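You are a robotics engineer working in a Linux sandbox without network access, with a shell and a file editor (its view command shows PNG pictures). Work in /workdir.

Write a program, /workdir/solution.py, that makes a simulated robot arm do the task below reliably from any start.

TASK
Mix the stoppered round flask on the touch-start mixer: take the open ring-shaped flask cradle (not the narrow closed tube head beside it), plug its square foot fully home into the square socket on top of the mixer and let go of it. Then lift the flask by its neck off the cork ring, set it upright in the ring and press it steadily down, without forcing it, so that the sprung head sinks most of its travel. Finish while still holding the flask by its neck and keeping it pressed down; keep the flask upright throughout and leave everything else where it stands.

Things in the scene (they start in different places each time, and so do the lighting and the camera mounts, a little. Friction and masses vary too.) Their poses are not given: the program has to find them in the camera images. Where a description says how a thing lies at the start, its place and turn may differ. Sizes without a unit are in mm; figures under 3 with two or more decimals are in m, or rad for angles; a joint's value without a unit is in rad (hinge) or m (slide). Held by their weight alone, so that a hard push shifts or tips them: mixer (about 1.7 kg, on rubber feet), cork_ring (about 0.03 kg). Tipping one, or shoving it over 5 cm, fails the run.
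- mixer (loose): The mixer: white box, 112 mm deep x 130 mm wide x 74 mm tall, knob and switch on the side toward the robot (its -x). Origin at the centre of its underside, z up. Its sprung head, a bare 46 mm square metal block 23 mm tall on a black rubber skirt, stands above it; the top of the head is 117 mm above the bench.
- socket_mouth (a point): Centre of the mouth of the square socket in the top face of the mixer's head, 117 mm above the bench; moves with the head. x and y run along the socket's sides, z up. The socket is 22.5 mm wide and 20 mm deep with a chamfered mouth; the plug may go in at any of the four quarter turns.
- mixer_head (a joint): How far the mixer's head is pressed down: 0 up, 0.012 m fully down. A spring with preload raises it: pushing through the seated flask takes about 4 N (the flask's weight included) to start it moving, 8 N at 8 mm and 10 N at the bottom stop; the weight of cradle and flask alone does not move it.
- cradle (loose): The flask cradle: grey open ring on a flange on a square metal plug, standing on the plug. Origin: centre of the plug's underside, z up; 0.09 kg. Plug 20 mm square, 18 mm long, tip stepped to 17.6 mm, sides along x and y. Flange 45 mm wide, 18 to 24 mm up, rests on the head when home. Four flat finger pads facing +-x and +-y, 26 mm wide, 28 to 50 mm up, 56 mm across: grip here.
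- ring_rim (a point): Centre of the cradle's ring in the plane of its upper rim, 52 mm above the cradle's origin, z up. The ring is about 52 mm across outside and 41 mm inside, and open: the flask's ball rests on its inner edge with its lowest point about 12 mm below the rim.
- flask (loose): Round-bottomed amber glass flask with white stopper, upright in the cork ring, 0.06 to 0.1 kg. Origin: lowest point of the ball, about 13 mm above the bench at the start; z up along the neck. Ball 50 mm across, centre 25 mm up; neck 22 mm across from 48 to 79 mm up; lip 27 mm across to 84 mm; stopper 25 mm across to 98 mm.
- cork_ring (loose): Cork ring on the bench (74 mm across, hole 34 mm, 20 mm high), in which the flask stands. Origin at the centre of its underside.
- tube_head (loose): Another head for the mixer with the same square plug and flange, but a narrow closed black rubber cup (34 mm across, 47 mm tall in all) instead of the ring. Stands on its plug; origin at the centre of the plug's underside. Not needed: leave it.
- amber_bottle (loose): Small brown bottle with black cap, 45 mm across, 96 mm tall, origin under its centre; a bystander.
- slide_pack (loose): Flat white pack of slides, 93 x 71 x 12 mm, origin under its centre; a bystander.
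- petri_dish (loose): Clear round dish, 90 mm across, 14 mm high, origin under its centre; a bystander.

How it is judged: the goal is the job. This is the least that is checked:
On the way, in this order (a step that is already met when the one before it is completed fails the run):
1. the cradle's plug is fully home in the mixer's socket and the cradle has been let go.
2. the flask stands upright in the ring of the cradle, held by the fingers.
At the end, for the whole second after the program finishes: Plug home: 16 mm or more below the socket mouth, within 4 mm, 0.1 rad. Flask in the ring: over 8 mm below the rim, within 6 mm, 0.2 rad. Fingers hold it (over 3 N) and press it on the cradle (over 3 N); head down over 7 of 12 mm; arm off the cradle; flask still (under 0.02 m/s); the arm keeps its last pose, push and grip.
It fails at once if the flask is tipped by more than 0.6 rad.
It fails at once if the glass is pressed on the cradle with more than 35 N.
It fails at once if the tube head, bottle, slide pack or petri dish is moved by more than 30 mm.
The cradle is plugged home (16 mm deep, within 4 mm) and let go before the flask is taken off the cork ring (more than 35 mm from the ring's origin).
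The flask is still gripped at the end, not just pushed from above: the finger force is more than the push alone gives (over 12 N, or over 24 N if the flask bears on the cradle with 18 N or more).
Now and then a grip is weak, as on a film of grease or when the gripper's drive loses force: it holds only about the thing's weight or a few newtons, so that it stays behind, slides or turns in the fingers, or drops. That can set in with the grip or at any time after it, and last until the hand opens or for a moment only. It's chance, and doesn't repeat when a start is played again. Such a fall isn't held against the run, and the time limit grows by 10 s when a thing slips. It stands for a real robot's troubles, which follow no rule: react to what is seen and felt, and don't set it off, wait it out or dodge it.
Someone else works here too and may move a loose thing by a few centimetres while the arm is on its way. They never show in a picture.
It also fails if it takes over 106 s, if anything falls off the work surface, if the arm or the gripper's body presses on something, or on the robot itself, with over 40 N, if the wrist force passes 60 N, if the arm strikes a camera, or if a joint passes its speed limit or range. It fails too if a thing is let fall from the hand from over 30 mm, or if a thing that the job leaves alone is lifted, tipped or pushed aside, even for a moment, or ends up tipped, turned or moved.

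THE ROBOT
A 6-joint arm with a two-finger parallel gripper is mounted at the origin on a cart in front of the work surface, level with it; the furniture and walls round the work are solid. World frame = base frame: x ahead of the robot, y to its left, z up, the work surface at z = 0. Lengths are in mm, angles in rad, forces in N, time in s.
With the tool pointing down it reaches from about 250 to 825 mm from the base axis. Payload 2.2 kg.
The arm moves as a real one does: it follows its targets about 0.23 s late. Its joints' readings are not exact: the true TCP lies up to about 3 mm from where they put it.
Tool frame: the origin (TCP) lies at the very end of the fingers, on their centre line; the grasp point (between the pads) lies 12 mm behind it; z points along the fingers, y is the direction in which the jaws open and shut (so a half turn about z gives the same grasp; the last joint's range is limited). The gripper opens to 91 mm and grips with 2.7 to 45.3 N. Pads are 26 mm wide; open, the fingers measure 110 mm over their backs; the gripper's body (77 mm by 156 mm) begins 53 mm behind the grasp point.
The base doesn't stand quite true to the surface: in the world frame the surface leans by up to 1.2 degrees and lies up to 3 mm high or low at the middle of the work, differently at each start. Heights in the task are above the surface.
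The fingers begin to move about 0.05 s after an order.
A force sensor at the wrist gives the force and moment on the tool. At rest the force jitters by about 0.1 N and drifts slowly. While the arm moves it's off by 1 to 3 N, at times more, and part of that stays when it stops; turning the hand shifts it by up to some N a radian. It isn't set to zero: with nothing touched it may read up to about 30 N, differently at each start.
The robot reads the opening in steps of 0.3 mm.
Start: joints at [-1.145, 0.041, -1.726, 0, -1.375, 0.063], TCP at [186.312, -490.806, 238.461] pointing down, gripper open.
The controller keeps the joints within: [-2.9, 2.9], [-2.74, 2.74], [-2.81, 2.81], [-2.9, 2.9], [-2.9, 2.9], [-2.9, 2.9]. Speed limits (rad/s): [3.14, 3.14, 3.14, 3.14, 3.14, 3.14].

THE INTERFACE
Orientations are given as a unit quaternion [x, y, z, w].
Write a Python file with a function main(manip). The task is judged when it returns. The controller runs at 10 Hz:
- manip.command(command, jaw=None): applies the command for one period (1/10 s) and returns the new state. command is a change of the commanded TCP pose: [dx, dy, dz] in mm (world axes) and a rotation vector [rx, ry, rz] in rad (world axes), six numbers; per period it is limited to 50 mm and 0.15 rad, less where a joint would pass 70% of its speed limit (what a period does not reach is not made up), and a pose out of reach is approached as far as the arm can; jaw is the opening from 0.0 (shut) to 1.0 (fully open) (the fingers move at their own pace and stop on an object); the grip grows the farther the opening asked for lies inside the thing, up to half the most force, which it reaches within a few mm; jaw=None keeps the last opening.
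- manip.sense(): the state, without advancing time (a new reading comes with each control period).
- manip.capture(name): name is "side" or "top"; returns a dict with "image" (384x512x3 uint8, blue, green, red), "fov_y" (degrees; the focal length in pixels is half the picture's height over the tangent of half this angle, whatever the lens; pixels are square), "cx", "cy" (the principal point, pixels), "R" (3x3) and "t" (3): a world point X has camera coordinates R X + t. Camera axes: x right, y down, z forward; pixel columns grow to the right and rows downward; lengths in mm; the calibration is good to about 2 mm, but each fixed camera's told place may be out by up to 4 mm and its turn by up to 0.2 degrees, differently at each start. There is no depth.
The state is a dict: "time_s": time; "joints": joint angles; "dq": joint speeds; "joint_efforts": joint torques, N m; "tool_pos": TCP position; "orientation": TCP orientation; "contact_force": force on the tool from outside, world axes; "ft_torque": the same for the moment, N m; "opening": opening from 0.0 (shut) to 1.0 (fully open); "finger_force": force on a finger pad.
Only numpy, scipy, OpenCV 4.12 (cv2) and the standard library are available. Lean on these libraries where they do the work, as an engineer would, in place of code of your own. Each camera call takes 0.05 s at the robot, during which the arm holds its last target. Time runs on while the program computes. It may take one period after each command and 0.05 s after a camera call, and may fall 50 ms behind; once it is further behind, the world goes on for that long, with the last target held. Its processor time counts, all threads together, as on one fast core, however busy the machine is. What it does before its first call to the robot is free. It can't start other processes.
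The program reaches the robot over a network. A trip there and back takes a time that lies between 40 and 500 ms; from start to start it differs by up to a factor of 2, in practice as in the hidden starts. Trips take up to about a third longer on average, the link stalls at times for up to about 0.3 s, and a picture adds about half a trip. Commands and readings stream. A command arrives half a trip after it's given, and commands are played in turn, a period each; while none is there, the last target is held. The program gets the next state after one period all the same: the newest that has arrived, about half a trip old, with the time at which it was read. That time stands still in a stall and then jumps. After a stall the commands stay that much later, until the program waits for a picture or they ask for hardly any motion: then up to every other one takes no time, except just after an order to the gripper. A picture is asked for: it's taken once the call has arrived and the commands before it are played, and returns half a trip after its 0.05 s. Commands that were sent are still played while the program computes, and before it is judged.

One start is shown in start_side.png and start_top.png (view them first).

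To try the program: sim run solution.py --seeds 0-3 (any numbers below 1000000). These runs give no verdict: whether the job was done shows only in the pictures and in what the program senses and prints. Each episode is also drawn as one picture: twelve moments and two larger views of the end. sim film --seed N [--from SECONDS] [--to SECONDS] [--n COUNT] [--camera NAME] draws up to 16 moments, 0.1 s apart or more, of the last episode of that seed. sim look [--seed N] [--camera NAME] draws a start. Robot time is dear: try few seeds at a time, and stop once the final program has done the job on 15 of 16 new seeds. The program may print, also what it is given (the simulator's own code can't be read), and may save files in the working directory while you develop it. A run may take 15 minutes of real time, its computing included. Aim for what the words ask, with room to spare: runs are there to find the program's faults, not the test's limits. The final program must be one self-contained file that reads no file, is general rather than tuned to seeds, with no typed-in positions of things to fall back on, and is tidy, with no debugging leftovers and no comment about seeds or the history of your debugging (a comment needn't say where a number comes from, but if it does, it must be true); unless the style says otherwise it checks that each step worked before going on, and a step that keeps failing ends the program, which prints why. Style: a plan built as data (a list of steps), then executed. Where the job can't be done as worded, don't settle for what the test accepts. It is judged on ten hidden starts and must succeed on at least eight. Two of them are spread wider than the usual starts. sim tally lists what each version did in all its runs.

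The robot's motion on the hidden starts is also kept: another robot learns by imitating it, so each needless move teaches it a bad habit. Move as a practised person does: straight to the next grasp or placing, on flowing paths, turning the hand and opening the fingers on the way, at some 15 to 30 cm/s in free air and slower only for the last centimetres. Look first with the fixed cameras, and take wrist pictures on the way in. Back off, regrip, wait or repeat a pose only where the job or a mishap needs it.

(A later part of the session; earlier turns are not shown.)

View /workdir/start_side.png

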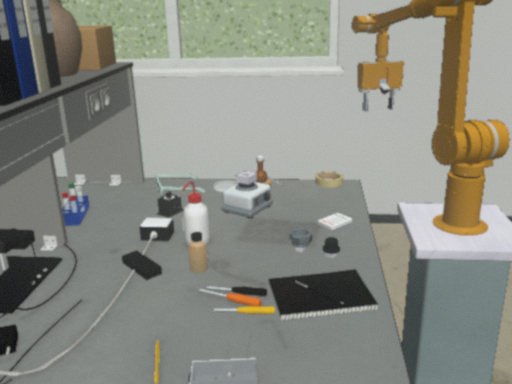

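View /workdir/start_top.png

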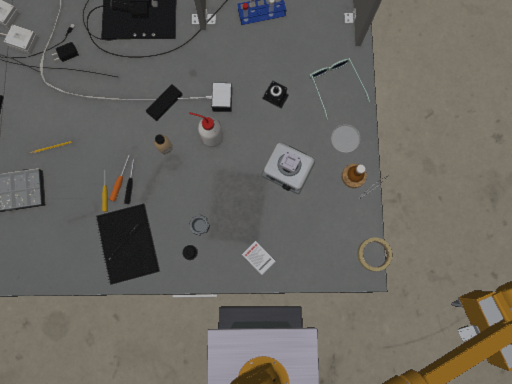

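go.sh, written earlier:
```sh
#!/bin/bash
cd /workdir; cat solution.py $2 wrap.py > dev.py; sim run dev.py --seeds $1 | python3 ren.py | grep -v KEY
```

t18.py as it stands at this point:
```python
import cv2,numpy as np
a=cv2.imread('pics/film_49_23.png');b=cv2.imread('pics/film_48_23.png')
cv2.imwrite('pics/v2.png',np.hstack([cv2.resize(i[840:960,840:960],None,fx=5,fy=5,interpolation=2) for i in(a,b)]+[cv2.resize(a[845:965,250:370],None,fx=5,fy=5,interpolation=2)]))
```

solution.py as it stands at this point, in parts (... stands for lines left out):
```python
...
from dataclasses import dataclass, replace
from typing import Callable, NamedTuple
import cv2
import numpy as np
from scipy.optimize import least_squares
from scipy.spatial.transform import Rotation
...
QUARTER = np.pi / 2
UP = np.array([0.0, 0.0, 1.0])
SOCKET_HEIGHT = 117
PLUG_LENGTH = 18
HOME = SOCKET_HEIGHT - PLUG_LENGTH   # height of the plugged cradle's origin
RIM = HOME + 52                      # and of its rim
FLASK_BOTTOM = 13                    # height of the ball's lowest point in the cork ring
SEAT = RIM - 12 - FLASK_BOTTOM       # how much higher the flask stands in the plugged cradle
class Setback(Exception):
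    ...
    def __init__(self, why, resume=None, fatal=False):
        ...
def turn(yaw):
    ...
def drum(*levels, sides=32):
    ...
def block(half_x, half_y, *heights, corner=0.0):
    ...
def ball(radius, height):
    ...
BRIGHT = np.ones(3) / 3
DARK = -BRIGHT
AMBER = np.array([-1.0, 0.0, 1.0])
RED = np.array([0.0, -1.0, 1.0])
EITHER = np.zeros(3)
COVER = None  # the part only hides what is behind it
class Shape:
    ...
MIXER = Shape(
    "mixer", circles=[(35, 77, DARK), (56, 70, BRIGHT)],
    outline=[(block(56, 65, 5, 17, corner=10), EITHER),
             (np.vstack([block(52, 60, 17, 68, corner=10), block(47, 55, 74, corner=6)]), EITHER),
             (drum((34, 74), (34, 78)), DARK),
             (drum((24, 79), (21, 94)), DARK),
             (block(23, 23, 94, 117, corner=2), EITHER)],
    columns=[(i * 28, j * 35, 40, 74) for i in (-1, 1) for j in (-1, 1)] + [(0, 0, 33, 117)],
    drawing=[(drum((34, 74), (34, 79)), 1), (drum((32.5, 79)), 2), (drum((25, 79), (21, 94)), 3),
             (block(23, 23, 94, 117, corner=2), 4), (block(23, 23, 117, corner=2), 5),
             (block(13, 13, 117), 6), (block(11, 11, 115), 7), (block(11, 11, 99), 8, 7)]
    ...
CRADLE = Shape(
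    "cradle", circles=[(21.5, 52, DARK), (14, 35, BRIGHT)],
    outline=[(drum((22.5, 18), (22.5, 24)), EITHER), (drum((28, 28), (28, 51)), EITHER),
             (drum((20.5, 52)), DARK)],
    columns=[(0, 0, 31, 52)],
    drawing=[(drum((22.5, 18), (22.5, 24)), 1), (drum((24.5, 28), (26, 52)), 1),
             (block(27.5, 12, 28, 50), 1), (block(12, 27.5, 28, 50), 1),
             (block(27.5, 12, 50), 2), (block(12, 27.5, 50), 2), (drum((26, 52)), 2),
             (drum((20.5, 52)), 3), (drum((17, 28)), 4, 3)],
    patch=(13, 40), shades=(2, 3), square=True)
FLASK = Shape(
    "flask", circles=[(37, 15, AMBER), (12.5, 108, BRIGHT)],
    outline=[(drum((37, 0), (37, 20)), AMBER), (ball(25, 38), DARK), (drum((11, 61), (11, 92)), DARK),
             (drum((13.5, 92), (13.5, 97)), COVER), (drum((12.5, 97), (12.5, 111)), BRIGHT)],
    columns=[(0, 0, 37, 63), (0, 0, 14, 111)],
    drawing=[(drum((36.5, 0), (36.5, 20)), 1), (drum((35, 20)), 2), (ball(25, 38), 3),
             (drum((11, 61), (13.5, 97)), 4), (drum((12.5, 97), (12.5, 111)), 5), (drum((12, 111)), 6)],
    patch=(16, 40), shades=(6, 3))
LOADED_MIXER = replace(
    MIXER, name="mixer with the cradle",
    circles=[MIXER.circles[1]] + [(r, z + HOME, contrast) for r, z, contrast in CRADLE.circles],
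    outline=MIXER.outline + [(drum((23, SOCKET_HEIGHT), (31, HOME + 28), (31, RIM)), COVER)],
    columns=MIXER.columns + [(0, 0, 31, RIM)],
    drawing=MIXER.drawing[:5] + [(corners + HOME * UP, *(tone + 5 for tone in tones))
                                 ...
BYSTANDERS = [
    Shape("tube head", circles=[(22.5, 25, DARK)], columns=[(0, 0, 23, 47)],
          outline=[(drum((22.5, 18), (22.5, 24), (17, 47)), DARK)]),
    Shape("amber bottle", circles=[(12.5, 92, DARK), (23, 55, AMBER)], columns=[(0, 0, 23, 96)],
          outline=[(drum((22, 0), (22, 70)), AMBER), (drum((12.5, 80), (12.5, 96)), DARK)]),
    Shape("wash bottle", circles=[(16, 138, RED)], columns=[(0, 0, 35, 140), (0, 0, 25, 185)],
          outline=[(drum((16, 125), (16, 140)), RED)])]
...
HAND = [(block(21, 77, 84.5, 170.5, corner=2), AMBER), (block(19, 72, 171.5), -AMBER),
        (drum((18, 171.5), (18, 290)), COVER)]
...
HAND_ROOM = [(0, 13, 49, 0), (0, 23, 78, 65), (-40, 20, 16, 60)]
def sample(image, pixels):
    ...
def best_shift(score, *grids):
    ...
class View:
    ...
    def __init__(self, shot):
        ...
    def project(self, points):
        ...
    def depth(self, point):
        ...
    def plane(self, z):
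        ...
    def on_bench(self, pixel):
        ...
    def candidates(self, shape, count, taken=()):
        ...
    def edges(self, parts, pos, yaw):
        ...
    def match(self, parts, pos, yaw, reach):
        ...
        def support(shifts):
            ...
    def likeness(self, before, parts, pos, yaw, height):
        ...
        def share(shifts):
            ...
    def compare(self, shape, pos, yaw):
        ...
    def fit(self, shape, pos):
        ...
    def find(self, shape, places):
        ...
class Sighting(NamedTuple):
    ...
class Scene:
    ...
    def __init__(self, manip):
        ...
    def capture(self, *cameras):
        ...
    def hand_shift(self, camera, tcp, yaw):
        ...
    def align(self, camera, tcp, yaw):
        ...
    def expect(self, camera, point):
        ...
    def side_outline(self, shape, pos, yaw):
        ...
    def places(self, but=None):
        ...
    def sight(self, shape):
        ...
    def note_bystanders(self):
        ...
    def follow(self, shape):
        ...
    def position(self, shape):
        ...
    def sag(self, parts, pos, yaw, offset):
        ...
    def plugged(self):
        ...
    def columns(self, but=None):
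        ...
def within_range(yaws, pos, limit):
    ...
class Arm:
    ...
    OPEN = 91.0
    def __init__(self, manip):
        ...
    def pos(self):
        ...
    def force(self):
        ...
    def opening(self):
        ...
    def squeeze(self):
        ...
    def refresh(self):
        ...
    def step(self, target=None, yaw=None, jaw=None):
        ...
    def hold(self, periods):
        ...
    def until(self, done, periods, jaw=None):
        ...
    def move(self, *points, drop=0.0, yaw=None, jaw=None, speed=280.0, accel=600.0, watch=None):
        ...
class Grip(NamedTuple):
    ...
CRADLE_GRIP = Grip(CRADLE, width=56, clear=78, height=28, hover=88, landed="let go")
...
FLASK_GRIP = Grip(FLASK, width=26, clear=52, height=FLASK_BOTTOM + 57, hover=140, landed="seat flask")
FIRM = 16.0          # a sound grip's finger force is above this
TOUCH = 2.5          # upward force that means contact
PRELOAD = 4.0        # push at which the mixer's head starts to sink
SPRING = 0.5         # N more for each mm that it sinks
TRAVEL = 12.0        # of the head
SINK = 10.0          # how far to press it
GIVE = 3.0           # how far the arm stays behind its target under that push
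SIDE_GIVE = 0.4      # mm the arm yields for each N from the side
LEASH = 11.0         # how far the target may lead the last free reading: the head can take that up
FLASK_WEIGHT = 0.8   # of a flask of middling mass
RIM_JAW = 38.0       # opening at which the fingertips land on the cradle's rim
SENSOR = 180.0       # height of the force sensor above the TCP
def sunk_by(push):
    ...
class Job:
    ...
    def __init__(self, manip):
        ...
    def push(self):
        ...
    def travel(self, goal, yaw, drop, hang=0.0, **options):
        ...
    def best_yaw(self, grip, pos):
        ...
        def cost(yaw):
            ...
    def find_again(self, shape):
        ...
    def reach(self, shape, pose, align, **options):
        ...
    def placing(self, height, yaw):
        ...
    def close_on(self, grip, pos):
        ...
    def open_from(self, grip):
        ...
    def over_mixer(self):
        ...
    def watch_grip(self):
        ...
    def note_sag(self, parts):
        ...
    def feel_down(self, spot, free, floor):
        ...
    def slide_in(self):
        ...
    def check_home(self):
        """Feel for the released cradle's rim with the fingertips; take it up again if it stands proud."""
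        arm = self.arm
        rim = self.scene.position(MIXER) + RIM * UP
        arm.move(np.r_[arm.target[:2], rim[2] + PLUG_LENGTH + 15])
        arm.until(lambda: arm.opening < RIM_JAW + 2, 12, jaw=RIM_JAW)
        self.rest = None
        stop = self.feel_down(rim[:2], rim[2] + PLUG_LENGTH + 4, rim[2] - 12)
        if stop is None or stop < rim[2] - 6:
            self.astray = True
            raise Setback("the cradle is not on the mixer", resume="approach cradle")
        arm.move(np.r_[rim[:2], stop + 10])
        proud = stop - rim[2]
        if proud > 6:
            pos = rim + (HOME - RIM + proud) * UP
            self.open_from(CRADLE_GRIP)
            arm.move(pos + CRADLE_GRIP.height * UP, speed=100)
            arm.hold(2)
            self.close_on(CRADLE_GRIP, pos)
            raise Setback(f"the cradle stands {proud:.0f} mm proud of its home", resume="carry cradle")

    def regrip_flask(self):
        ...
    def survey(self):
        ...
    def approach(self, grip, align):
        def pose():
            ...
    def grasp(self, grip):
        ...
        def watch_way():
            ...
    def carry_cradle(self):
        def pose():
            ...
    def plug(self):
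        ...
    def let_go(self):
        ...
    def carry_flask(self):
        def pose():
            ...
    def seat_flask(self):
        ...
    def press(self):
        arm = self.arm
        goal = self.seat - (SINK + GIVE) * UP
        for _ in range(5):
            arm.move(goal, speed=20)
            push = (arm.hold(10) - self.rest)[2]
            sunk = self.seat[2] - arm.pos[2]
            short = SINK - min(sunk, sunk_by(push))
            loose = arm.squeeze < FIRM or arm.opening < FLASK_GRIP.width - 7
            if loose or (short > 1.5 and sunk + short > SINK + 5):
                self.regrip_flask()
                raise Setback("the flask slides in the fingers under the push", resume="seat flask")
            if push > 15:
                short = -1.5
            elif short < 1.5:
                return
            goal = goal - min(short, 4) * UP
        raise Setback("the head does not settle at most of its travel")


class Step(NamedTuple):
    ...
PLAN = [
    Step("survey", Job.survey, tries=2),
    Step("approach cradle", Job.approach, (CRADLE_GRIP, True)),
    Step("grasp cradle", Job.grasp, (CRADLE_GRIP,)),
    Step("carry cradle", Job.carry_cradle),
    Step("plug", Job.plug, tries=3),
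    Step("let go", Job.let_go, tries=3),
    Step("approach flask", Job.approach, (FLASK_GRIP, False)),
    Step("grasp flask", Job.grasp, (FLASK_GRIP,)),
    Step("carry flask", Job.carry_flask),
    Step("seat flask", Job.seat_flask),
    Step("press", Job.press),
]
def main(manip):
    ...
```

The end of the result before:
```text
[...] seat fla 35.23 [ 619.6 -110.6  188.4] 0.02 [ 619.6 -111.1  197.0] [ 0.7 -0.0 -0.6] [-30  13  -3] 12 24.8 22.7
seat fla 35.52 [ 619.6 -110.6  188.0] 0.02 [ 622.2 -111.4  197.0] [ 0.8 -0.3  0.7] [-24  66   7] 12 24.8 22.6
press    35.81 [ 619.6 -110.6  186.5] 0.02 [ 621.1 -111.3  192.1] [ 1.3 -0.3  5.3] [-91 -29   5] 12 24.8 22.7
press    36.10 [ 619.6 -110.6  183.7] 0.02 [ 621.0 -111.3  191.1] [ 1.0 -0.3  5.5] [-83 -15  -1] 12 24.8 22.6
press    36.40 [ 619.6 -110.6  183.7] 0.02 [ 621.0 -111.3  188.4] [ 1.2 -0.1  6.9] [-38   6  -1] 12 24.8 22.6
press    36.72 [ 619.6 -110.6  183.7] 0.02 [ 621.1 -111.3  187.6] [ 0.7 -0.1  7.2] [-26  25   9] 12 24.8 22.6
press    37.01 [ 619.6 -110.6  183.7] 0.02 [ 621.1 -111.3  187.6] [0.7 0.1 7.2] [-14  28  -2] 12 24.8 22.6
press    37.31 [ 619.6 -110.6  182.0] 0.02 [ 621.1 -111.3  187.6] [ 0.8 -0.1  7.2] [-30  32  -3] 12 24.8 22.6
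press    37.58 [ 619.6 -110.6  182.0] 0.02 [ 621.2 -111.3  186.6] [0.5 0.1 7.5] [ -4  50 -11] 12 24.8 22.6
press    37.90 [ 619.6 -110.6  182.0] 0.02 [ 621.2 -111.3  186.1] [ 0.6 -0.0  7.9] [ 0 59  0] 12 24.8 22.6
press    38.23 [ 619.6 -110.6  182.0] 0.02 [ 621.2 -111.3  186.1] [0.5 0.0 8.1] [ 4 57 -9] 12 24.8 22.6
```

```bash
cd /workdir && cat inj.py > f7.py; cat >> f7.py <<'E'
_n=[0]
def _lg(j):
    _n[0]+=1; j.sure=False; p=j.scene.position; fd=j.feel_down
    def g(*a):
        del j.feel_down; r=fd(*a); print('rim felt at',r,'expected',p(MIXER)[2]+RIM); return r
    j.feel_down=g
    if _n[0]==1:
        def f(shape):
            del j.scene.position; return p(shape)-10*UP
        j.scene.position=f
    return Job.let_go(j)
PLAN=[s._replace(action=_lg) if s.name=='let go' else s for s in PLAN]
E
./go.sh 25 f7.py
```

```text
seed 25: ran (37.74 s, 0.29 s of it while the program computed)
  peaks (forces smoothed over 0.04 s; joint_speed as a share of its limit): {'wrist_N': 8.55, 'joint_speed': 0.19}
  printed:
    17.1 rim felt at 154.2540811056018 expected 150.10173334119648
    19.6 let go: the cradle stands 14 mm proud of its home
    26.6 rim felt at 154.66310877447452 expected 150.10173334119648
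    36.0 done: the flask is held pressed down in the cradle
    survey@0.0 approach_cradle@0.8 grasp_cradle@6.4 carry_cradle@8.3 plug@11.7 let_go@14.0 carry_cradle@19.6 plug@20.7 let_go@22.8 approach_flask@27.1 grasp_flask@28.9 carry_flask@30.8 seat_flask@33.3 press@34.8
seed 25 drawn, picture: /workdir/pics/film_51_25.png
1 run
```

```bash
cd /workdir && python3 - <<'E'
s=open('solution.py').read()
def r(a,b):
    global s
    assert s.count(a)==1,a
    s=s.replace(a,b)
r("if proud > 6:","if proud > PLUG_LENGTH / 2:")
r('''            elif short < 1.5:
                return
''','''            elif short < 1.5:
                print(f"the head is about {sunk:.1f} mm down under {push:.1f} N; grip {arm.squeeze:.0f} N")
                return
''')
open('solution.py','w').write(s)
E
python3 -m pyflakes solution.py 2>&1 | head; awk 'length>118' solution.py; sed -n '/^class Grip/,$p' solution.py
```

```text
class Grip(NamedTuple):
    shape: Shape
    width: float    # between the pads
    clear: float    # opening for going round it
    height: float   # of the fingertips above the bench
    hover: float    # of the fingertips for the last look
    landed: str     # the step that sees to it if it slips out right above the mixer


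CRADLE_GRIP = Grip(CRADLE, width=56, clear=78, height=28, hover=88, landed="let go")
# The pads lie along the neck and close on its lip.
FLASK_GRIP = Grip(FLASK, width=26, clear=52, height=FLASK_BOTTOM + 57, hover=140, landed="seat flask")

FIRM = 16.0          # a sound grip's finger force is above this
TOUCH = 2.5          # upward force that means contact
PRELOAD = 4.0        # push at which the mixer's head starts to sink
SPRING = 0.5         # N more for each mm that it sinks
TRAVEL = 12.0        # of the head
SINK = 10.0          # how far to press it
GIVE = 3.0           # how far the arm stays behind its target under that push
SIDE_GIVE = 0.4      # mm the arm yields for each N from the side
LEASH = 11.0         # how far the target may lead the last free reading: the head can take that up
FLASK_WEIGHT = 0.8   # of a flask of middling mass
RIM_JAW = 38.0       # opening at which the fingertips land on the cradle's rim
SENSOR = 180.0       # height of the force sensor above the TCP


def sunk_by(push):
    """How far a push holds the mixer's head down."""
    return np.clip((push - PRELOAD) / SPRING, 0, TRAVEL)


class Job:
    """The steps of the plan and what they hand on to each other."""

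    def __init__(self, manip):
        self.arm = Arm(manip)
        self.scene = Scene(manip)
        self.held = None     # Grip
        self.offset = None   # of the held thing's origin from the TCP, along the hand's x, y and up
        self.picked = None   # TCP target at which it was gripped
        self.astray = False  # the thing to pick has to be searched for
        self.rest = None     # force and moment while the held thing hangs free
        self.sure = False    # the plug was felt to go home
        self.seat = None     # TCP position at which the flask meets the ring

    # -- helpers

    @property
    def push(self):
        """The force with which the held thing bears on what is under it."""
        return self.arm.force[2] - self.rest[2]

    def travel(self, goal, yaw, drop, hang=0.0, **options):
        """Arc over whatever stands on the way and come down onto `goal`; `hang` is the load's length.

        A goal close by is reached directly. Returns whether the hand came down onto it.
        """
        start = self.arm.target
        way = (goal - start)[:2]
        if np.linalg.norm(way) < 8 or np.linalg.norm(way) < 60 and start[2] > goal[2] - 10:
            self.arm.move(goal, yaw=yaw, **options)
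            return False
        columns = self.scene.columns(but=self.held and self.held.shape)
        share = np.clip((columns[:, :2] - start[:2]) @ way / (way @ way), 0, 1)
        gap = np.linalg.norm(start[:2] + share[:, None] * way - columns[:, :2], axis=1) - columns[:, 2]
        level = max(goal[2] + drop + 30, *(columns[gap < 70, 3] + hang + 30), *(columns[gap < 110, 3] - 35))
        vias = [np.r_[start[:2], level]] if start[2] < level else []
        self.arm.move(*vias, np.r_[goal[:2], level], goal + drop * UP, drop=drop, yaw=yaw, **options)
        return True

    def best_yaw(self, grip, pos):
        """The hand's turn that leaves room round a thing and needs the least turning."""
        if grip.shape.square:
            yaws = self.scene.seen[grip.shape].yaw + QUARTER * np.arange(-4, 5)
        else:
            yaws = self.arm.yaw + 0.2 * np.arange(-16, 17)
        columns = self.scene.columns(but=grip.shape)

        def cost(yaw):
            local = (columns[:, :2] - pos[:2]) @ turn(yaw)[:2, :2]
            room = 20.0
            for x, half_x, half_y, underside in HAND_ROOM:
                gap = np.linalg.norm(np.maximum(np.abs(local - [x, 0]) - [half_x, half_y], 0), axis=1)
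                room = min([room, *(gap - columns[:, 2])[columns[:, 3] > grip.height + underside - 8]])
            return abs(yaw - self.arm.yaw) - room / 4

        return min(within_range(yaws, pos, 1.8), key=cost)

    def find_again(self, shape):
        """Step out of the top camera's way and search the bench for a thing."""
        arm, scene = self.arm, self.scene
        was = scene.position(shape)
        aside = turn(min(190 / np.linalg.norm(was[:2]), 0.5)) @ was
        aside[2] = max(arm.target[2], 230)
        arm.move(np.r_[arm.target[:2], aside[2]], aside)
        scene.capture("side", "top")
        if not scene.sight(shape):
            raise Setback(f"the {shape.name} cannot be found standing upright", fatal=True)
        scene.note_bystanders()

    def reach(self, shape, pose, align, **options):
        """Go to `pose()` above a thing and check there that it has not been moved meanwhile."""
        arm, scene = self.arm, self.scene
        for _ in range(4):
            # The joints have play, so the cameras are only aligned with a hand that is on its way down.
            if self.travel(*pose(), drop=25 if align else 0, **options) and align:
                arm.hold(2)
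                for camera in ("side", "top"):
                    scene.capture(camera)
                    arm.refresh()
                    scene.align(camera, arm.pos, arm.yaw)
            else:
                scene.capture("side")
                arm.refresh()
            moved = scene.follow(shape)
            if moved is None:
                print(f"lost sight of the {shape.name}")
                self.find_again(shape)
            elif moved < 5:
                return
            else:
                print(f"the {shape.name} has moved by {moved:.0f} mm")
        raise Setback(f"the {shape.name} keeps moving")

    def placing(self, height, yaw):
        """The TCP position that puts the held thing's origin `height` up the mixer's axis."""
        return self.scene.position(self.scene.mixer) + height * UP - turn(yaw) @ self.offset

    def close_on(self, grip, pos):
        """Grip the thing at `pos`, afresh if the fingers meet it but hold it weakly."""
        arm = self.arm
        for _ in range(3):
            firm = arm.until(lambda: arm.squeeze > FIRM, 12, jaw=grip.width - 14)
            why = f"no firm grip on the {grip.shape.name} ({arm.opening:.0f} mm, {arm.squeeze:.0f} N)"
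            met = abs(arm.opening - grip.width) < 3
            if firm and met:
                self.held, self.picked = grip, arm.target
                self.offset = (pos - arm.pos) @ turn(arm.yaw) * [1, 0, 1]
                return
            self.open_from(grip)
            if not met:
                break
            print(why)
        self.astray = not met
        raise Setback(why, resume=f"approach {grip.shape.name}")

    def open_from(self, grip):
        if not self.arm.until(lambda: self.arm.opening > grip.width + 3, 15, jaw=grip.clear):
            raise Setback("the fingers do not open")
        self.held = None

    def over_mixer(self):
        return np.linalg.norm((self.arm.pos - self.scene.position(self.scene.mixer))[:2]) < 12

    def watch_grip(self):
        """Raise a setback if the held thing is gone, or put it back if the grip fails at lift-off."""
        arm, grip, name = self.arm, self.held, self.held.shape.name
        if arm.opening < grip.width - 7:
            self.held = None
            if self.over_mixer():
                raise Setback(f"the {name} has slipped out above the mixer", resume=grip.landed)
            self.astray = np.linalg.norm(arm.pos - self.picked) > 65
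            raise Setback(f"the {name} has slipped out of the fingers", resume=f"approach {name}")
        if arm.squeeze < FIRM and np.linalg.norm(arm.target - self.picked) < 18 and not self.over_mixer():
            arm.move(self.picked)
            arm.hold(3)
            self.open_from(grip)
            raise Setback(f"the grip on the {name} gave way on lifting", resume=f"grasp {name}")

    def note_sag(self, parts):
        """Allow for the held thing having slid down between the fingers."""
        arm = self.arm
        hand = self.scene.hand_shift("side", arm.pos, arm.yaw)
        sag = self.scene.sag(parts, arm.pos + turn(arm.yaw) @ self.offset, arm.yaw, hand)
        if abs(sag) > 6:
            print(f"the {self.held.shape.name} has slid {sag} mm in the fingers")
            self.offset[2] -= sag

    def feel_down(self, spot, free, floor):
        """Go down at `spot` until something bears; returns that height, or None on reaching `floor`.

        The target waits for the late readings, the more so below `free`, where contact is expected.
        """
        arm = self.arm
        first = len(arm.felt)
        last_free, touches = arm.pos[2], []
        for _ in range(60):
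            limit = max(min(last_free, free) - LEASH, last_free - 2 * LEASH, floor)
            change = np.r_[np.clip(spot - arm.target[:2], -2, 2), np.clip(0.5 * (limit - arm.target[2]), -5, 0)]
            arm.step(arm.target + change)
            if self.rest is None:
                if len(arm.felt) == first + 4:   # these readings date from before the descent
                    self.rest = np.mean(arm.felt[first:], 0)
                continue
            if self.push > TOUCH:
                touches.append(arm.pos[2])
                if len(touches) == 2:
                    return np.clip(arm.pos[2] + sunk_by(self.push), touches[0], last_free)
            else:
                last_free, touches = arm.pos[2], []
                if last_free < floor + 2:
                    break
        return None

    def slide_in(self):
        """The plug bears on the head: slide away from the side that touches until the head springs up."""
        arm = self.arm
        lever = SENSOR - self.offset[2]
        start = arm.target
        for _ in range(10):
            fx, fy, fz, mx, my, _ = arm.hold(8) - self.rest
            if fz < TOUCH:
                return
            touch = np.array([-my - lever * fx, mx - lever * fy, 0])
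            if np.linalg.norm(arm.target - start) > 9:
                break
            arm.step(arm.target - 1.8 * touch / np.linalg.norm(touch))
        raise Setback("the plug does not find the socket", resume="carry cradle")

    def check_home(self):
        """Feel for the released cradle's rim with the fingertips; take it up again if it stands proud."""
        arm = self.arm
        rim = self.scene.position(MIXER) + RIM * UP
        arm.move(np.r_[arm.target[:2], rim[2] + PLUG_LENGTH + 15])
        arm.until(lambda: arm.opening < RIM_JAW + 2, 12, jaw=RIM_JAW)
        self.rest = None
        stop = self.feel_down(rim[:2], rim[2] + PLUG_LENGTH + 4, rim[2] - 12)
        if stop is None or stop < rim[2] - 6:
            self.astray = True
            raise Setback("the cradle is not on the mixer", resume="approach cradle")
        arm.move(np.r_[rim[:2], stop + 10])
        proud = stop - rim[2]
        if proud > PLUG_LENGTH / 2:
            pos = rim + (HOME - RIM + proud) * UP
            self.open_from(CRADLE_GRIP)
            arm.move(pos + CRADLE_GRIP.height * UP, speed=100)
            arm.hold(2)
            self.close_on(CRADLE_GRIP, pos)
            raise Setback(f"the cradle stands {proud:.0f} mm proud of its home", resume="carry cradle")

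    def regrip_flask(self):
        """Take a fresh grip on the flask while it stands in the ring."""
        arm = self.arm
        pos = self.scene.position(LOADED_MIXER) + SEAT * UP
        goal = pos + FLASK_GRIP.height * UP
        if self.held and self.push > TOUCH:   # let the head come up first, or it tosses the flask
            arm.move(np.r_[arm.target[:2], arm.pos[2] + sunk_by(self.push)], speed=80)
            arm.until(lambda: self.push < PRELOAD + 1, 6)
        self.open_from(FLASK_GRIP)
        arm.move(goal, speed=80)
        self.rest = arm.hold(5) - [0, 0, FLASK_WEIGHT, 0, 0, 0]
        try:
            self.close_on(FLASK_GRIP, pos)
        except Setback as setback:
            raise Setback(f"{setback} in the ring", fatal=True)

    # -- steps

    def survey(self):
        self.scene.capture("side", "top")
        for shape in (MIXER, FLASK, CRADLE):
            if not self.scene.sight(shape):
                raise Setback(f"the {shape.name} cannot be found")
        self.scene.note_bystanders()

    def approach(self, grip, align):
        def pose():
            pos = self.scene.position(grip.shape)
            return pos + grip.hover * UP, self.best_yaw(grip, pos)

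        if self.astray:
            self.find_again(grip.shape)
            self.astray = False
        self.reach(grip.shape, pose, align, jaw=grip.clear)

    def grasp(self, grip):
        arm, name = self.arm, grip.shape.name
        pos = self.scene.position(grip.shape)
        goal, rest = pos + grip.height * UP, arm.force

        def watch_way():
            if (arm.force - rest)[2] > 7:
                arm.move(pos + grip.hover * UP, accel=3000)
                raise Setback(f"the fingers struck something above the {name}", resume=f"approach {name}")

        drop = np.clip(arm.target[2] - goal[2] - 15, 0, 40)
        arm.move(goal + drop * UP, drop=drop, speed=150, accel=400, watch=watch_way)
        arm.until(watch_way, 2)
        self.close_on(grip, pos)

    def carry_cradle(self):
        def pose():
            yaws = within_range(self.scene.seen[MIXER].yaw + QUARTER * np.arange(-4, 5),
                                self.scene.position(MIXER), 2.5)
            yaw = min(yaws, key=lambda a: abs(a - self.arm.yaw))
            return self.placing(SOCKET_HEIGHT + 25, yaw), yaw

        self.reach(MIXER, pose, True, hang=-self.offset[2], watch=self.watch_grip)
        self.watch_grip()
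        self.note_sag(CRADLE.outline)

    def plug(self):
        arm = self.arm
        mouth = self.placing(SOCKET_HEIGHT, arm.yaw)
        spot, self.rest = mouth[:2], None
        for _ in range(4):
            stop = self.feel_down(spot, mouth[2] + 2, mouth[2] - PLUG_LENGTH - 7)
            self.watch_grip()
            if stop is None or stop < mouth[2] - PLUG_LENGTH / 2:
                self.sure = stop is not None and abs(mouth[2] - stop - PLUG_LENGTH) < 5
                return
            self.slide_in()
            spot = arm.pos[:2] + SIDE_GIVE * (arm.force[:2] - self.rest[:2])
        raise Setback("the plug does not go home", resume="carry cradle")

    def let_go(self):
        self.open_from(CRADLE_GRIP)
        if not self.sure:
            self.check_home()
        self.scene.plugged()

    def carry_flask(self):
        def pose():
            return self.placing(SEAT + 35, self.arm.yaw), self.arm.yaw

        self.reach(LOADED_MIXER, pose, False, hang=-self.offset[2] - FLASK_BOTTOM, watch=self.watch_grip)
        self.watch_grip()
        self.note_sag(FLASK.outline[1:3])
        self.rest = None

    def seat_flask(self):
        arm = self.arm
        if not self.held:
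            self.regrip_flask()
        seat = self.placing(SEAT, arm.yaw)
        stop = self.feel_down(seat[:2], seat[2] + 6, seat[2] - 9)
        slid = abs(self.offset[2] + FLASK_GRIP.height)
        if stop is None or abs(stop - seat[2] - 1) > 6 or slid > 6:
            self.regrip_flask()
            raise Setback("the flask has slid in the fingers")
        self.seat = np.r_[seat[:2], stop]

    def press(self):
        arm = self.arm
        goal = self.seat - (SINK + GIVE) * UP
        for _ in range(5):
            arm.move(goal, speed=20)
            push = (arm.hold(10) - self.rest)[2]
            sunk = self.seat[2] - arm.pos[2]
            short = SINK - min(sunk, sunk_by(push))
            loose = arm.squeeze < FIRM or arm.opening < FLASK_GRIP.width - 7
            if loose or (short > 1.5 and sunk + short > SINK + 5):
                self.regrip_flask()
                raise Setback("the flask slides in the fingers under the push", resume="seat flask")
            if push > 15:
                short = -1.5
            elif short < 1.5:
                print(f"the head is about {sunk:.1f} mm down under {push:.1f} N; grip {arm.squeeze:.0f} N")
                return
            goal = goal - min(short, 4) * UP
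        raise Setback("the head does not settle at most of its travel")


class Step(NamedTuple):
    name: str
    action: Callable
    args: tuple = ()
    tries: int = 4


PLAN = [
    Step("survey", Job.survey, tries=2),
    Step("approach cradle", Job.approach, (CRADLE_GRIP, True)),
    Step("grasp cradle", Job.grasp, (CRADLE_GRIP,)),
    Step("carry cradle", Job.carry_cradle),
    Step("plug", Job.plug, tries=3),
    Step("let go", Job.let_go, tries=3),
    Step("approach flask", Job.approach, (FLASK_GRIP, False)),
    Step("grasp flask", Job.grasp, (FLASK_GRIP,)),
    Step("carry flask", Job.carry_flask),
    Step("seat flask", Job.seat_flask),
    Step("press", Job.press),
]


def main(manip):
    job = Job(manip)
    names = [step.name for step in PLAN]
    failures = dict.fromkeys(names, 0)
    index = 0
    while index < len(PLAN):
        step = PLAN[index]
        try:
            step.action(job, *step.args)
            index += 1
        except Setback as setback:
            failures[step.name] += 1
            if setback.fatal or failures[step.name] == step.tries:
                print(f"giving up at '{step.name}': {setback}")
                return
            print(f"{step.name}: {setback}")
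            index = names.index(setback.resume or step.name)
    print("done: the flask is held pressed down in the cradle")
```

```bash
cd /workdir && sim run solution.py --seeds 200-203
```

```text
seed 200: ran (26.32 s, 0.15 s of it while the program computed)
  peaks (forces smoothed over 0.04 s; joint_speed as a share of its limit): {'wrist_N': 7.99, 'joint_speed': 0.24}
  printed:
    the head is about 10.3 mm down under 9.0 N; grip 23 N
    done: the flask is held pressed down in the cradle
seed 201: ran (28.41 s, 0.14 s of it while the program computed)
  peaks (forces smoothed over 0.04 s; joint_speed as a share of its limit): {'wrist_N': 8.99, 'joint_speed': 0.23}
  printed:
    the head is about 10.2 mm down under 8.9 N; grip 23 N
    done: the flask is held pressed down in the cradle
seed 202: ran (32.55 s, 0.27 s of it while the program computed)
  peaks (forces smoothed over 0.04 s; joint_speed as a share of its limit): {'wrist_N': 8.66, 'joint_speed': 0.26}
  printed:
    carry flask: the grip on the flask gave way on lifting
    the head is about 10.3 mm down under 8.9 N; grip 27 N
    done: the flask is held pressed down in the cradle
seed 203: ran (27.86 s, 0.19 s of it while the program computed)
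  peaks (forces smoothed over 0.04 s; joint_speed as a share of its limit): {'wrist_N': 8.47, 'joint_speed': 0.23}; upsets: ['cradle was moved 23 mm at 3.3 s']
  printed:
    the cradle has moved by 23 mm
    the head is about 10.3 mm down under 8.9 N; grip 23 N
    done: the flask is held pressed down in the cradle
seed 200 drawn, picture: /workdir/pics/film_55_200.png
seed 201 drawn, picture: /workdir/pics/film_55_201.png
seed 202 drawn, picture: /workdir/pics/film_55_202.png
seed 203 drawn, picture: /workdir/pics/film_55_203.png
4 run
```

```bash
cd /workdir && cat > ends.py <<'E'
import cv2,numpy as np,sys,glob
T=[]
for s in sys.argv[1:]:
    f=sorted(glob.glob('pics/film_*_%s.png'%s))[-1];a=cv2.imread(f)
    t=cv2.resize(a[790:1030,790:1030],None,fx=2,fy=2,interpolation=2);cv2.putText(t,s,(4,24),0,.8,(0,0,255),2)
    T.append(np.vstack([t,cv2.resize(a[740:1060,130:450],(480,480),interpolation=2)]))
cv2.imwrite('pics/v2.png',np.hstack(T))
E
python3 ends.py 200 201 202 203
```

View /workdir/pics/v2.png

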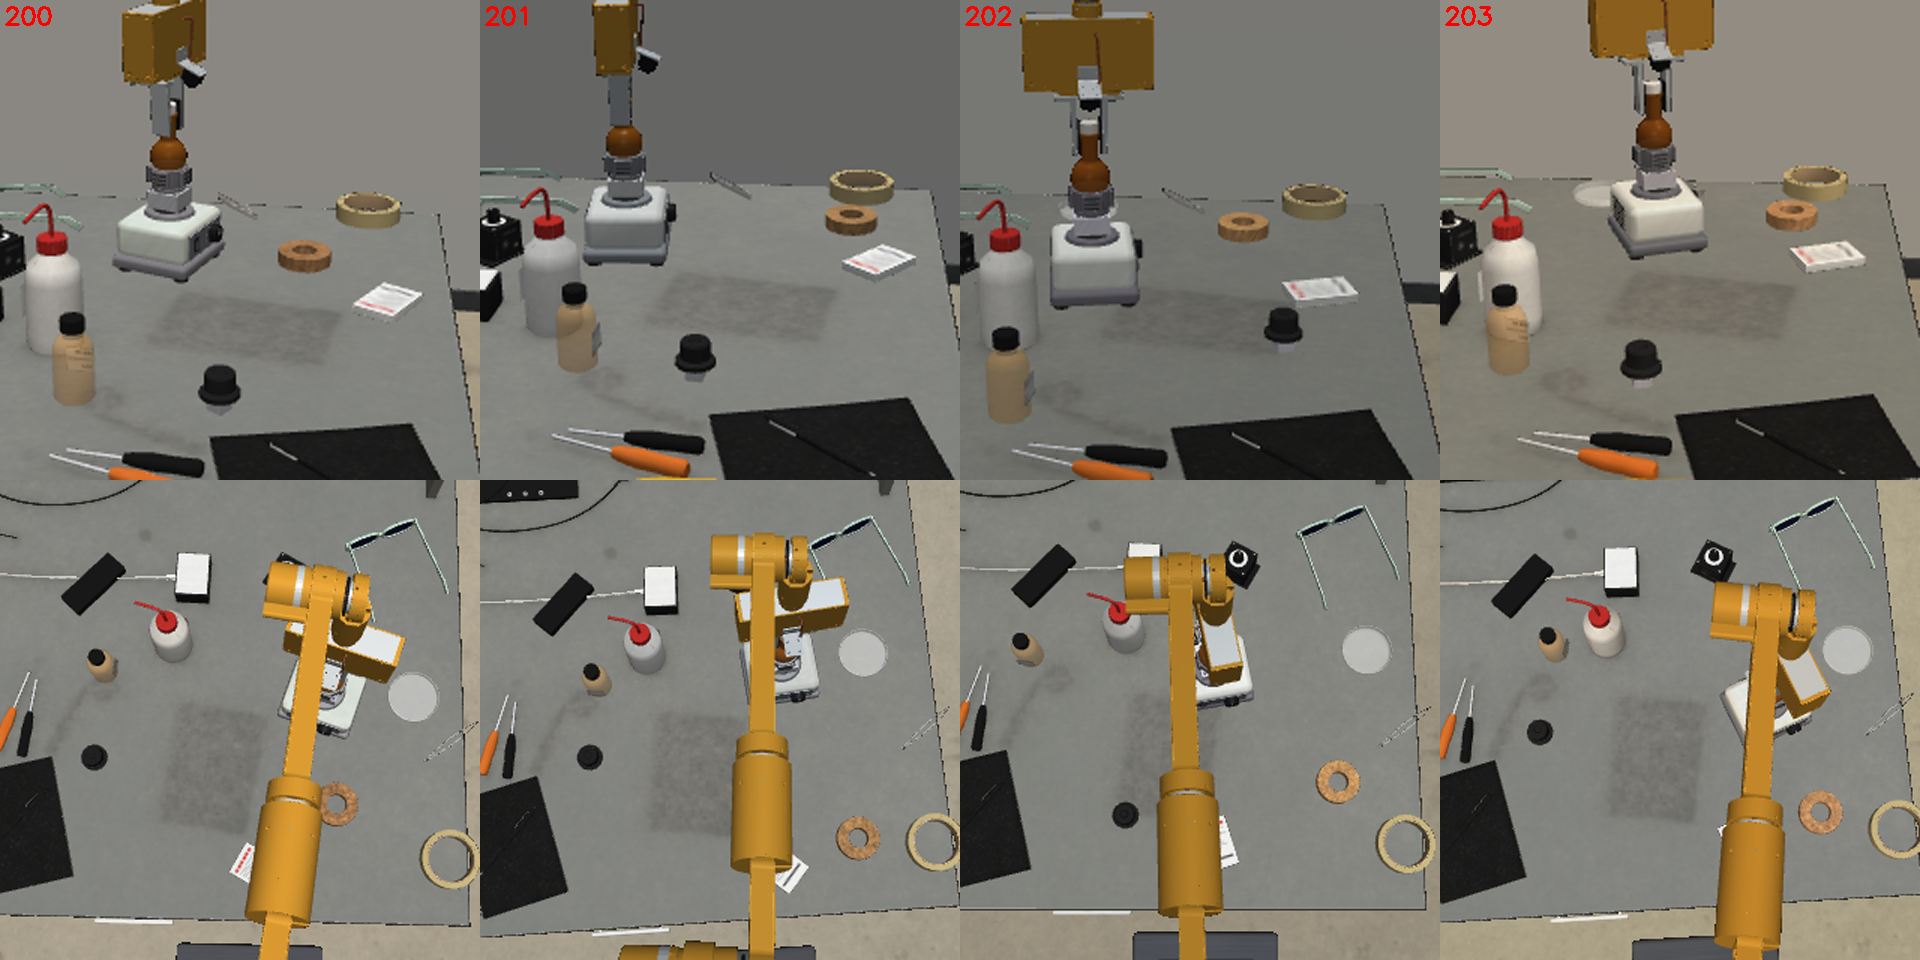

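```bash
cd /workdir && sim run solution.py --seeds 204-209 | grep -v drawn
```

```text
seed 204: ran (25.28 s, 0.17 s of it while the program computed)
  peaks (forces smoothed over 0.04 s; joint_speed as a share of its limit): {'wrist_N': 8.27, 'joint_speed': 0.24}
  printed:
    the head is about 9.9 mm down under 8.9 N; grip 23 N
    done: the flask is held pressed down in the cradle
seed 205: ran (24.63 s, 0.08 s of it while the program computed)
  peaks (forces smoothed over 0.04 s; joint_speed as a share of its limit): {'wrist_N': 8.18, 'joint_speed': 0.21}; upsets: ['cradle was moved 21 mm at 3.7 s']
  printed:
    the cradle has moved by 21 mm
    the head is about 10.3 mm down under 8.9 N; grip 23 N
    done: the flask is held pressed down in the cradle
seed 206: ran (27.87 s, 0.11 s of it while the program computed)
  peaks (forces smoothed over 0.04 s; joint_speed as a share of its limit): {'wrist_N': 8.27, 'joint_speed': 0.21}; upsets: ['cradle was moved 22 mm at 4.5 s']
  printed:
    the cradle has moved by 22 mm
    the head is about 10.1 mm down under 9.0 N; grip 23 N
    done: the flask is held pressed down in the cradle
seed 207: ran (31.78 s, 0.14 s of it while the program computed)
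  peaks (forces smoothed over 0.04 s; joint_speed as a share of its limit): {'wrist_N': 7.84, 'joint_speed': 0.22}; upsets: ['cradle was moved 16 mm at 4.0 s']
  printed:
    the cradle has moved by 16 mm
    carry cradle: the grip on the cradle gave way on lifting
    the head is about 10.0 mm down under 8.6 N; grip 23 N
    done: the flask is held pressed down in the cradle
seed 208: ran (27.36 s, 0.23 s of it while the program computed)
  peaks (forces smoothed over 0.04 s; joint_speed as a share of its limit): {'wrist_N': 8.11, 'joint_speed': 0.24}
  printed:
    the head is about 10.2 mm down under 8.9 N; grip 23 N
    done: the flask is held pressed down in the cradle
seed 209: ran (28.45 s, 0.09 s of it while the program computed)
  peaks (forces smoothed over 0.04 s; joint_speed as a share of its limit): {'wrist_N': 8.18, 'joint_speed': 0.23}
  printed:
    carry cradle: the grip on the cradle gave way on lifting
    the head is about 10.5 mm down under 9.2 N; grip 23 N
    done: the flask is held pressed down in the cradle
6 run
```

```bash
cd /workdir && sim run solution.py --seeds 210-215 | grep -v drawn; sim tally | tail -9; cat > ends.py <<'E'
import cv2,numpy as np,sys,glob
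T=[]
for s in range(204,216):
    f=sorted(glob.glob('pics/film_*_%s.png'%s))[-1];a=cv2.imread(f)
    t=cv2.resize(a[790:1030,790:1030],None,fx=2,fy=2,interpolation=2);cv2.putText(t,str(s),(4,24),0,.8,(0,0,255),2);T.append(t)
cv2.imwrite('pics/v2.png',np.vstack([np.hstack(T[i:i+4]) for i in(0,4,8)]))
E
python3 ends.py
```

View /workdir/pics/v2.png

```text
seed 210: ran (28.9 s, 0.17 s of it while the program computed)
  peaks (forces smoothed over 0.04 s; joint_speed as a share of its limit): {'wrist_N': 8.41, 'joint_speed': 0.22}; upsets: ['cradle was moved 23 mm at 4.1 s']
  printed:
    the cradle has moved by 23 mm
    carry flask: the grip on the flask gave way on lifting
    the head is about 10.5 mm down under 8.9 N; grip 23 N
    done: the flask is held pressed down in the cradle
seed 211: ran (27.14 s, 0.17 s of it while the program computed)
  peaks (forces smoothed over 0.04 s; joint_speed as a share of its limit): {'wrist_N': 8.03, 'joint_speed': 0.21}; upsets: ['cradle was moved 22 mm at 4.0 s']
  printed:
    the cradle has moved by 22 mm
    the head is about 10.3 mm down under 8.9 N; grip 23 N
    done: the flask is held pressed down in the cradle
seed 212: ran (25.68 s, 0.14 s of it while the program computed)
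  peaks (forces smoothed over 0.04 s; joint_speed as a share of its limit): {'wrist_N': 8.01, 'joint_speed': 0.24}
  printed:
    the head is about 10.0 mm down under 8.8 N; grip 28 N
    done: the flask is held pressed down in the cradle
seed 213: ran (24.19 s, 0.17 s of it while the program computed)
  peaks (forces smoothed over 0.04 s; joint_speed as a share of its limit): {'wrist_N': 9.33, 'joint_speed': 0.19}
  printed:
    the head is about 10.4 mm down under 9.4 N; grip 23 N
    done: the flask is held pressed down in the cradle
seed 214: ran (25.46 s, 0.25 s of it while the program computed)
  peaks (forces smoothed over 0.04 s; joint_speed as a share of its limit): {'wrist_N': 9.0, 'joint_speed': 0.25}; upsets: ['cradle was moved 24 mm at 3.6 s']
  printed:
    the cradle has moved by 24 mm
    the head is about 10.3 mm down under 9.1 N; grip 23 N
    done: the flask is held pressed down in the cradle
seed 215: ran (28.58 s, 0.2 s of it while the program computed)
  peaks (forces smoothed over 0.04 s; joint_speed as a share of its limit): {'wrist_N': 8.2, 'joint_speed': 0.24}; upsets: ['cradle was moved 25 mm at 4.0 s']
  printed:
    the cradle has moved by 25 mm
    the head is about 10.0 mm down under 8.5 N; grip 23 N
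    done: the flask is held pressed down in the cradle
6 run
version 10, dev.py: 8 runs, on seeds 8-15; peak wrist force 10 N, highest fall 2 mm, largest shift of a thing to be left alone 2 mm
version 11, dev.py: 1 runs, on seeds 20; peak wrist force 8 N, highest fall 2 mm, largest shift of a thing to be left alone 0 mm
version 12, dev.py: 1 runs, on seeds 21; peak wrist force 8 N, highest fall 1 mm, largest shift of a thing to be left alone 1 mm
version 13, dev.py: 1 runs, on seeds 22; peak wrist force 8 N, highest fall 5 mm, largest shift of a thing to be left alone 1 mm
version 14, dev.py: 1 runs, on seeds 23; peak wrist force 43 N, highest fall 18 mm, largest shift of a thing to be left alone 0 mm
version 15, dev.py: 1 runs, on seeds 23; peak wrist force 60 N, highest fall 1 mm, largest shift of a thing to be left alone 0 mm
version 16, dev.py: 1 runs, on seeds 24; peak wrist force 24 N, highest fall 14 mm, largest shift of a thing to be left alone 0 mm
version 17, dev.py: 1 runs, on seeds 25; peak wrist force 9 N, highest fall 2 mm, largest shift of a thing to be left alone 1 mm
version 18, solution.py as it stands: 16 runs, on seeds 200-215; peak wrist force 9 N, highest fall 4 mm, largest shift of a thing to be left alone 2 mm
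```

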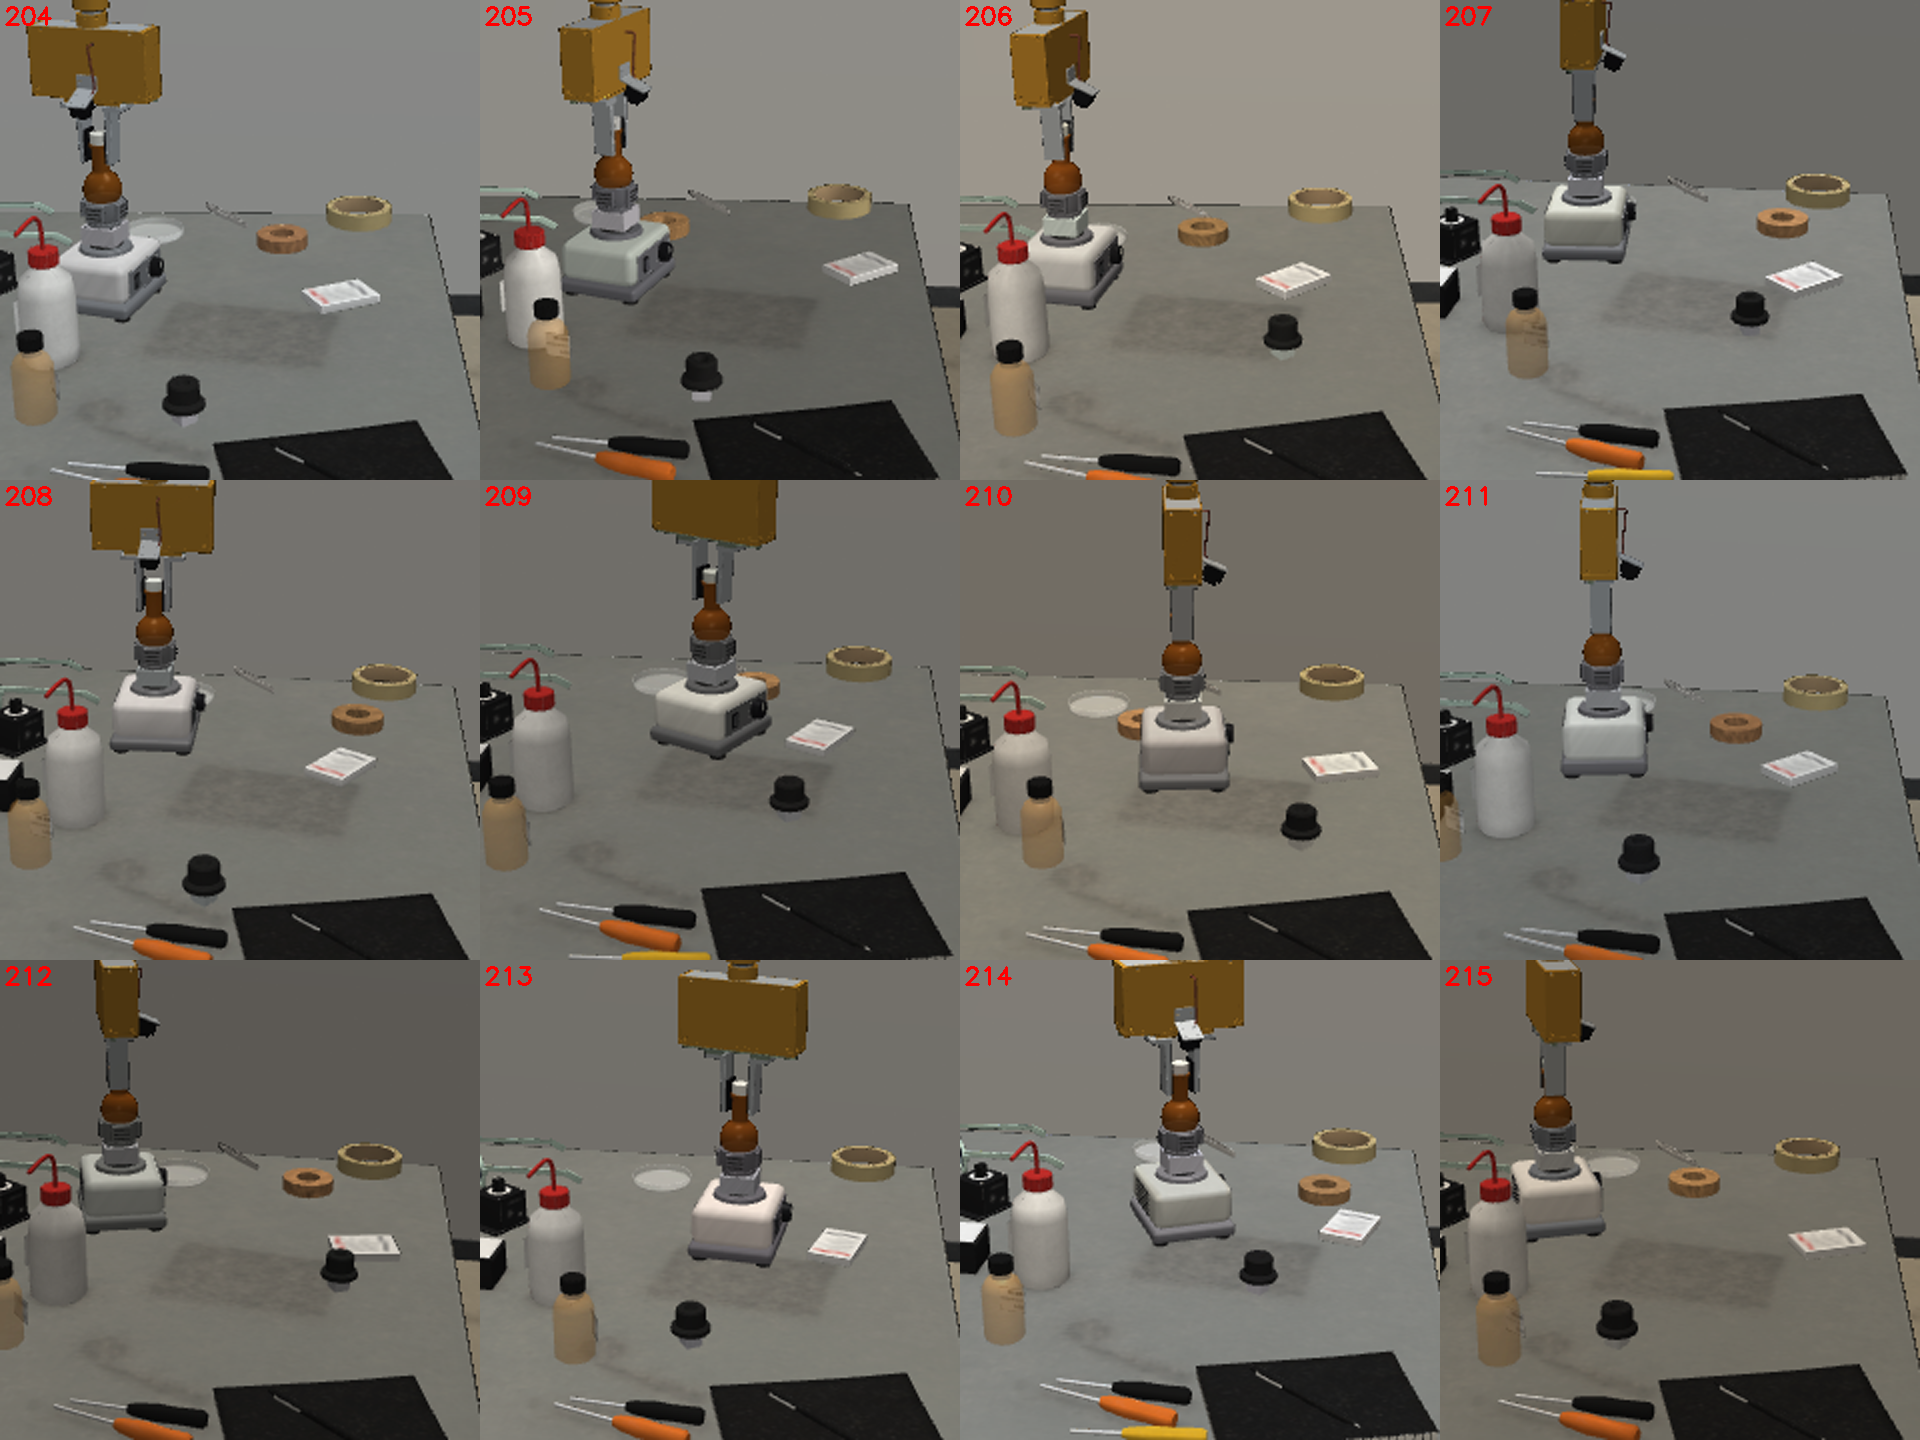

